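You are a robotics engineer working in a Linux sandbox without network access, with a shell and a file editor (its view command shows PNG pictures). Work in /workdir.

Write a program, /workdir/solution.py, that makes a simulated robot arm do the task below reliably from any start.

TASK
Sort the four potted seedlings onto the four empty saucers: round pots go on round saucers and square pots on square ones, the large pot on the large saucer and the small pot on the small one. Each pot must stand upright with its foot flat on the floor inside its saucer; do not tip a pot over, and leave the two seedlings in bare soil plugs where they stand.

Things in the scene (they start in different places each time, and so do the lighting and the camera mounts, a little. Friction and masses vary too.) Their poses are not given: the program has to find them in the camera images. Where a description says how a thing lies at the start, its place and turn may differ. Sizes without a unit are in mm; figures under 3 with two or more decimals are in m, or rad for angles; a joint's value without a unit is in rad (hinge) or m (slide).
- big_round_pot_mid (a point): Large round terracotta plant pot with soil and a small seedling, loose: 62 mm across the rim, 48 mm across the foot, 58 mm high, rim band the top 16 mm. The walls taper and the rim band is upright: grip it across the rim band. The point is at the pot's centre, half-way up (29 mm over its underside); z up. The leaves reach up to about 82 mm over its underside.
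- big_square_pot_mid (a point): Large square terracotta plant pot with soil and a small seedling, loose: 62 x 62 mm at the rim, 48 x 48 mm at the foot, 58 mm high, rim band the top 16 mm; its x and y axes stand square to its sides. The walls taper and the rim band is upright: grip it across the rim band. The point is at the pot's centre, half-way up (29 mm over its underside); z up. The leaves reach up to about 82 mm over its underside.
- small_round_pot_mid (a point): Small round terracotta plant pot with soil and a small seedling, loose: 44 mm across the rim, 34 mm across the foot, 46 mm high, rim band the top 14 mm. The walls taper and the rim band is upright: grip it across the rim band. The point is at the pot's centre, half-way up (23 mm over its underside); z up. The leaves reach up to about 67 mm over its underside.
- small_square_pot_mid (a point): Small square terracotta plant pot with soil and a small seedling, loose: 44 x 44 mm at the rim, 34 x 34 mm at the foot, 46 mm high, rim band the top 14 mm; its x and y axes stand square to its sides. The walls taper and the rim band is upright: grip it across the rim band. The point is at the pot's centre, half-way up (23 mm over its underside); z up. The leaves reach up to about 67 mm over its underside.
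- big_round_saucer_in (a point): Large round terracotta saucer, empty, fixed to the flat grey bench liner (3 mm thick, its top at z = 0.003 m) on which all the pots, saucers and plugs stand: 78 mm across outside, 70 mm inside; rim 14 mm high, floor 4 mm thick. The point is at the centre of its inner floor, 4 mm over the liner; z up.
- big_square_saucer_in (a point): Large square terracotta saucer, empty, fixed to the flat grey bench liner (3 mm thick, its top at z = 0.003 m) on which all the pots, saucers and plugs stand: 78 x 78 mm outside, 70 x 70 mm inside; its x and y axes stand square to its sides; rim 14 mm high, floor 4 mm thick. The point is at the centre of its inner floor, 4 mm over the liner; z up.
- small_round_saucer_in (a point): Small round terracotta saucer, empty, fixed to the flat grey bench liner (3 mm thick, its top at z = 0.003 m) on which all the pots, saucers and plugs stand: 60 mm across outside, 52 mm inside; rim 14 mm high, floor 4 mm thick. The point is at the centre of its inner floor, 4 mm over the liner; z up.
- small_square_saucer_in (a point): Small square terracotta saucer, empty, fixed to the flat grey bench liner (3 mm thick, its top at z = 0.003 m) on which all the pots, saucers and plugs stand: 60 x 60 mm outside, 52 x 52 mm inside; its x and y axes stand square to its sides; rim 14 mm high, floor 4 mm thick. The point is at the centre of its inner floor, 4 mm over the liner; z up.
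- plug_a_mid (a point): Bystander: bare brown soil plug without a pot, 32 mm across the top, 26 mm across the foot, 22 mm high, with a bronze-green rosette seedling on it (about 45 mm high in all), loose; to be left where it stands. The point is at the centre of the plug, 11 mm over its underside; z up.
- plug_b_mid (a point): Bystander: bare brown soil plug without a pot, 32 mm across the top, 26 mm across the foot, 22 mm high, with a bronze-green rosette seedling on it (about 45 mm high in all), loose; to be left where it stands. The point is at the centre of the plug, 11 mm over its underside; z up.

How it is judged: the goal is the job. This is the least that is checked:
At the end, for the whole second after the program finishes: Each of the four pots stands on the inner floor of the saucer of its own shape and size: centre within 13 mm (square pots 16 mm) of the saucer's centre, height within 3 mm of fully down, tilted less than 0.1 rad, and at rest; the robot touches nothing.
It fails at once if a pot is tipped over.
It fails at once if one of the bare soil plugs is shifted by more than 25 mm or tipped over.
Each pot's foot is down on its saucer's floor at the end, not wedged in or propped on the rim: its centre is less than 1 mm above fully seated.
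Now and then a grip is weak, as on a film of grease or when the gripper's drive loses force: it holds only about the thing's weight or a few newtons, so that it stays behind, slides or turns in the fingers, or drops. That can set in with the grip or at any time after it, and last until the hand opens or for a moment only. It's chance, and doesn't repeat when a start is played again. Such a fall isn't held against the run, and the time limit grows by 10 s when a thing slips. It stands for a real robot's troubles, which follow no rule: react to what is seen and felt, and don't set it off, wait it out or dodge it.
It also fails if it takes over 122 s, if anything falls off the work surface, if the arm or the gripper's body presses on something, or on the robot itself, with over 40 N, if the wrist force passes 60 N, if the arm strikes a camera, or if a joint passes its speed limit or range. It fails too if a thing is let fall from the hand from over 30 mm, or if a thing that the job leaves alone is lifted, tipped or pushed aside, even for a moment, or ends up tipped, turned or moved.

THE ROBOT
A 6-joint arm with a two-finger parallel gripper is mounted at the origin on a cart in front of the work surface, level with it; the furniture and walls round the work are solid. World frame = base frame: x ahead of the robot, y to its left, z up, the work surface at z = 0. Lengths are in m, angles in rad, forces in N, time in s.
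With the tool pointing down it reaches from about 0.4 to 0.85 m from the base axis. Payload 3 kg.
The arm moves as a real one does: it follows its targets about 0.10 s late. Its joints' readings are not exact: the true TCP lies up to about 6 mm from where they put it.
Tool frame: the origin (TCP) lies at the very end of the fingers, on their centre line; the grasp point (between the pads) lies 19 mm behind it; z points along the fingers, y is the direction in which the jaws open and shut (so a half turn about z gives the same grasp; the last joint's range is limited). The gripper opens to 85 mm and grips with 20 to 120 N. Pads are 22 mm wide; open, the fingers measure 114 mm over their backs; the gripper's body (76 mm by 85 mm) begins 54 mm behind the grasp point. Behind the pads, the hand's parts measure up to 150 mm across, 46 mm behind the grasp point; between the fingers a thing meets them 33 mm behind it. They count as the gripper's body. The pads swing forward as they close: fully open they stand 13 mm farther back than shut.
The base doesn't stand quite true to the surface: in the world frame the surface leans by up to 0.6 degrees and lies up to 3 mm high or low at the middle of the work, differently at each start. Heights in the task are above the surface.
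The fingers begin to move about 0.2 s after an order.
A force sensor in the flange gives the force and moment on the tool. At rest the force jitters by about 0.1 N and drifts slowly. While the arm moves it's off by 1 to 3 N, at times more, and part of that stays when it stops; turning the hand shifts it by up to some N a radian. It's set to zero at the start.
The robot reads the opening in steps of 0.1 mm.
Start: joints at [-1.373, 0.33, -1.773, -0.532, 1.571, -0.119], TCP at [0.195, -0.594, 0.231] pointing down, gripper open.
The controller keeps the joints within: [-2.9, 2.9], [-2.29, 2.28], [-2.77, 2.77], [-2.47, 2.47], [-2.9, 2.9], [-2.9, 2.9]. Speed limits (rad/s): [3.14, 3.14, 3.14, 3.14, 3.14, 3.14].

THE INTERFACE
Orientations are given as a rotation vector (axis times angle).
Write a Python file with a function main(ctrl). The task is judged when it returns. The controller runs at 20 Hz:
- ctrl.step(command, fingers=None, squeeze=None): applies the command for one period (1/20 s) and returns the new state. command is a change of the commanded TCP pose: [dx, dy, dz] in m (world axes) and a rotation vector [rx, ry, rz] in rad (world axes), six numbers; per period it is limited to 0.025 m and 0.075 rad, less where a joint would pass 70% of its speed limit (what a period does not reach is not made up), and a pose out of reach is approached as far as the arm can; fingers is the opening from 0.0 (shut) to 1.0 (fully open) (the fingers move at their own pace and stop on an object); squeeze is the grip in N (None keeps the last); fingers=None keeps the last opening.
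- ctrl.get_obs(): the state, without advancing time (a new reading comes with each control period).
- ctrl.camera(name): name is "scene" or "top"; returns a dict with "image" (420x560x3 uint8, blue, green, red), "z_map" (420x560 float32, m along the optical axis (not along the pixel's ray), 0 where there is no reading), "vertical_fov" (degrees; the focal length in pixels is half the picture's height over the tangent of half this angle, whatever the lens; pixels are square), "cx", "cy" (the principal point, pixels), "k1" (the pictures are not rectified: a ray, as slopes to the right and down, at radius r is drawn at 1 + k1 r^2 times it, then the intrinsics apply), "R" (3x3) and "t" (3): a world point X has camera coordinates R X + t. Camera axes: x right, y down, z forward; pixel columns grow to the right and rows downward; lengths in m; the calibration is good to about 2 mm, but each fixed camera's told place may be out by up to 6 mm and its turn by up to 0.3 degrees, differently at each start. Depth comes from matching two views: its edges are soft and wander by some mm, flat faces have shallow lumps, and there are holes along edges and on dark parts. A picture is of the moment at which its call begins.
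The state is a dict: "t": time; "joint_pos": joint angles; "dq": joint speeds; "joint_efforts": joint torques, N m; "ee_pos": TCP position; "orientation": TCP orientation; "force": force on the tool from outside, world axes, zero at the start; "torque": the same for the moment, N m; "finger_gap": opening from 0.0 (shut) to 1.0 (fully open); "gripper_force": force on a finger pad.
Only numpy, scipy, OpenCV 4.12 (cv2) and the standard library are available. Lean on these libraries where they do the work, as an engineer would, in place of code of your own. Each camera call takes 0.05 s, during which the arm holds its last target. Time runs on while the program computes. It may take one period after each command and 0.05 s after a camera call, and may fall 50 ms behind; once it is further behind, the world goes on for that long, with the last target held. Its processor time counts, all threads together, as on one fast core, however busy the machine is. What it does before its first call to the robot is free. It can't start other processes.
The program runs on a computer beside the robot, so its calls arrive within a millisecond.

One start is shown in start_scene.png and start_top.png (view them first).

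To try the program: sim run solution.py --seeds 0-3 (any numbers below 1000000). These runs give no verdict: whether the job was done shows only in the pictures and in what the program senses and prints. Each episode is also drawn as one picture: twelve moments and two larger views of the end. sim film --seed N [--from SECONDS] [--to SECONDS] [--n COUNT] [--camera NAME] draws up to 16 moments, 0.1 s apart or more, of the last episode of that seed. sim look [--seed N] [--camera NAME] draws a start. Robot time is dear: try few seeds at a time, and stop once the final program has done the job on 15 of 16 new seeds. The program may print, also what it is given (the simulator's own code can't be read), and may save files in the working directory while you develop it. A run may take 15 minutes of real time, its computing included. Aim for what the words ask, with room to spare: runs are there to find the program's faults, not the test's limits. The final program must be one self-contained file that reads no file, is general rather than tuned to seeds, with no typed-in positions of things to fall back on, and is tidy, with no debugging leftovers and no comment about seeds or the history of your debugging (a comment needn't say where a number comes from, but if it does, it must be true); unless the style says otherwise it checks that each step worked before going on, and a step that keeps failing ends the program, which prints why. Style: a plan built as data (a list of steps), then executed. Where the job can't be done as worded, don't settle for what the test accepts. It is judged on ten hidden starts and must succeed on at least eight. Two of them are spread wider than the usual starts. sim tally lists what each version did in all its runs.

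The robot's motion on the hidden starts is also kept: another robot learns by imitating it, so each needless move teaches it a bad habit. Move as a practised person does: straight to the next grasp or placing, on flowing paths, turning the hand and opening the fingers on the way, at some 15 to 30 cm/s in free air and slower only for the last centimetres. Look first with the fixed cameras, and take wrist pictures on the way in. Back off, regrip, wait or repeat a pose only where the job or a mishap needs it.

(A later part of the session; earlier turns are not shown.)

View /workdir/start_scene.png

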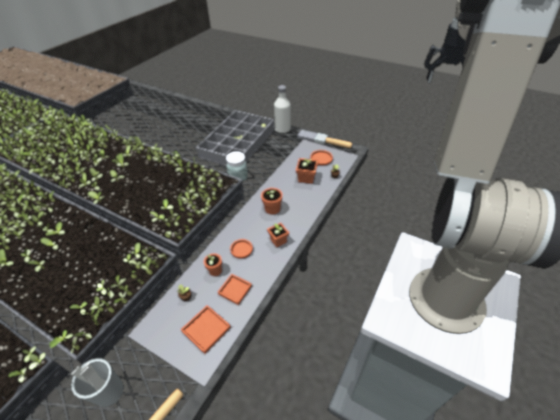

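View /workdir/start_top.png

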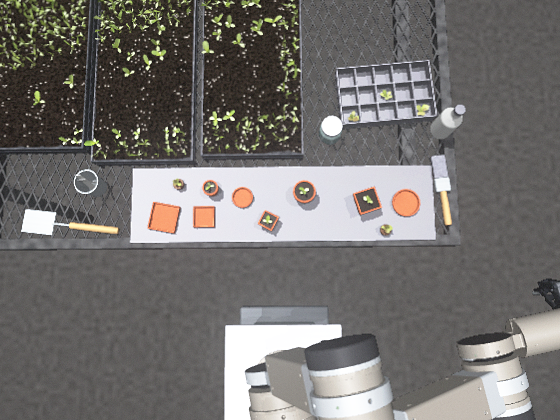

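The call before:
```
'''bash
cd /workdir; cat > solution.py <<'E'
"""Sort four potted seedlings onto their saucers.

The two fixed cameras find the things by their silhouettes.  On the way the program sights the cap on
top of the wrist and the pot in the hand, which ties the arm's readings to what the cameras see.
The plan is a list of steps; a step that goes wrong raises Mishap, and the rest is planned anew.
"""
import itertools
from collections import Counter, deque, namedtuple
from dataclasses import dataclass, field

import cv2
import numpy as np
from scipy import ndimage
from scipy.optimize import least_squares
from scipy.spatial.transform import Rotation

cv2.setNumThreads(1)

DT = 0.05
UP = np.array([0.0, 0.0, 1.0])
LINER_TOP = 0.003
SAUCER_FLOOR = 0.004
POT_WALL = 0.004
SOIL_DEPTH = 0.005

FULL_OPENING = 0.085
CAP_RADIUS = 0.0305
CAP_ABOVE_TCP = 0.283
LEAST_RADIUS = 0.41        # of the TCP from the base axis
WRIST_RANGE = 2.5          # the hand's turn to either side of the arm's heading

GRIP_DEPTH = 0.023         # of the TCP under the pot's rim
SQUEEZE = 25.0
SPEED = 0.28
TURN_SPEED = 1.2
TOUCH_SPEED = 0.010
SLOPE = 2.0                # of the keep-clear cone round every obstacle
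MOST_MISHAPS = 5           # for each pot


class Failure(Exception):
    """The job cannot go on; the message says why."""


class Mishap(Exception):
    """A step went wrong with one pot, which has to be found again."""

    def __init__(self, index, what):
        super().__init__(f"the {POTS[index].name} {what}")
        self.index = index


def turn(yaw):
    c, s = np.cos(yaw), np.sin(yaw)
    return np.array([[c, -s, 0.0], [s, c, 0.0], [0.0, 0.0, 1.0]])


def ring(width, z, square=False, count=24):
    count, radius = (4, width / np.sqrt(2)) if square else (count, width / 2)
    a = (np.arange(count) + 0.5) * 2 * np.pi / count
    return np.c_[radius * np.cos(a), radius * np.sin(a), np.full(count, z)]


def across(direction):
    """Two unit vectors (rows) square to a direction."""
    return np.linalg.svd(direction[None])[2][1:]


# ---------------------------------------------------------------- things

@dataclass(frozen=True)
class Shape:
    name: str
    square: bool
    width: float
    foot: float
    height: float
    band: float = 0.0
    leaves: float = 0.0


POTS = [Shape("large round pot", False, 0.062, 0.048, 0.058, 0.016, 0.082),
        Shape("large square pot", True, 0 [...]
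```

View /workdir/a.png

```text
time 0.6863559749999999 0.11418182600000004
[('reach', 2, np.float64(-1.26)), ('carry', 2, np.float64(-1.26)), ('reach', 1, np.float64(-1.29)), ('carry', 1, np.float64(-1.75)), ('reach', 0, np.float64(-1.05)), ('carry', 0, np.float64(-1.05)), ('reach', 3, np.float64(-0.89)), ('carry', 3, np.float64(-0.31))]
0.003 0.005 [281 265] [351 384] [(0.06, 0.2), (0.032, -0.0), (0.108, 1.8), (0.042, -1.2)]
0.004 0.005 [335 306] [346 378] [(0.043, 0.3), (0.014, -0.5), (0.078, 1.1), (0.049, -1.0)]
0.005 0.005 [332 326] [337 370] [(0.027, 0.4), (0.023, -0.8), (0.045, 0.7), (0.048, -0.9)]
0.004 0.002 [334 262] [348 383] [(0.025, -0.6), (0.024, -1.0), (0.067, 1.0), (0.047, -1.2)]
0.004 0.008 [335 313] [345 372] [(0.05, 1.4), (0.01, 0.1), (0.086, 1.7), (0.045, -0.7)]
0.005 0.008 [333 331] [336 363] [(0.036, 1.5), (0.01, 0.1), (0.056, 1.3), (0.046, -0.6)]
time 0.6058274749999999 0.12420880300000015
[('reach', 3, np.float64(-1.06)), ('carry', 3, np.float64(-0.33)), ('reach', 2, np.float64(0.0)), ('carry', 2, np.float64(-0.63)), ('reach', 0, np.float64(-0.63)), ('carry', 0, np.float64(-0.84)), ('reach', 1, np.float64(-0.91)), ('carry', 1, np.float64(-1.35))]
0.003 0.005 [294 312] [343 402] [(0.03, -1.6), (0.038, -1.1), (0.049, 0.9), (0.044, -1.4)]
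0.004 0.005 [328 344] [339 395] [(0.005, -1.6), (0.014, -1.2), (0.027, 0.5), (0.016, -2.0)]
0.005 0.005 [331 366] [335 389] [(0.009, -1.2), (0.026, -1.7), (0.026, 0.4), (0.024, -2.0)]
0.004 0.002 [326 319] [339 400] [(0.009, -2.1), (0.021, -1.6), (0.031, 0.3), (0.004, -2.4)]
0.004 0.008 [327 334] [335 390] [(0.017, -0.5), (0.012, -0.7), (0.028, 1.1), (0.025, -1.2)]
0.005 0.008 [324 363] [328 387] [(0.004, -0.2), (0.023, -1.1), (0.022, 0.9), (0.021, -1.4)]
time 0.611747195 0.1120304459999999
[('reach', 3, np.float64(-1.58)), ('carry', 3, np.float64(-1.66)), ('reach', 2, np.float64(-0.63)), ('carry', 2, np.float64(-0.63)), ('reach', 0, np.float64(-0.84)), ('carry', 0, np.float64(-1.05)), ('reach', 1, np.float64(-1.57)), ('carry', 1, np.float64(-1.19))]
0.003 0.005 [303 260] [349 354] [(0.058, 0.5), (0.075, 0.8), (0.055, -0.2), (0.042, 0.9)]
0.004 0.005 [336 288] [343 350] [(0.036, -0.1), (0.035, 0.1), (0.02, -0.8), (0.037, 1.0)]
0.005 0.005 [336 316] [339 345] [(0.017, -0.4), (0.009, -0.8), (0.009, -0.9), (0.005, 0.7)]
0.004 0.002 [331 258] [344 354] [(0.032, -0.1), (0.027, -0.0), (0.011, -1.0), (0.035, 0.9)]
0.004 0.008 [338 311] [343 345] [(0.042, 0.4), (0.038, 0.6), (0.033, 0.1), (0.046, 0.9)]
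0.005 0.008 [334 311] [336 333] [(0.023, 0.2), (0.016, 0.1), (0.011, -0.0), (0.018, 0.7)]
time 0.6221807339999996 0.11248477899999987
[('reach', 3, np.float64(-1.22)), ('carry', 3, np.float64(-1.26)), ('reach', 2, np.float64(-1.05)), ('carry', 2, np.float64(-1.05)), ('reach', 0, np.float64(-1.05)), ('carry', 0, np.float64(-0.63)), ('reach', 1, np.float64(0.32)), ('carry', 1, np.float64(0.15))]
0.003 0.005 [268 272] [346 362] [(0.055, 0.1), (0.017, -1.6), (0.026, 0.2), (0.057, 0.2)]
0.004 0.005 [316 305] [341 359] [(0.036, -0.2), (0.01, -1.4), (0.015, 0.1), (0.058, 0.1)]
0.005 0.005 [323 330] [333 352] [(0.01, -0.6), (0.017, -1.1), (0.027, -0.0), (0.08, -0.1)]
0.004 0.002 [301 290] [341 359] [(0.033, -0.4), (0.022, -2.5), (0.038, -0.0), (0.049, 0.5)]
0.004 0.008 [321 320] [338 349] [(0.038, 0.1), (0.012, -0.5), (0.004, 0.3), (0.081, 0.5)]
0.005 0.008 [318 329] [329 349] [(0.014, -0.3), (0.012, -0.0), (0.011, 0.5), (0.078, 0.6)]
```

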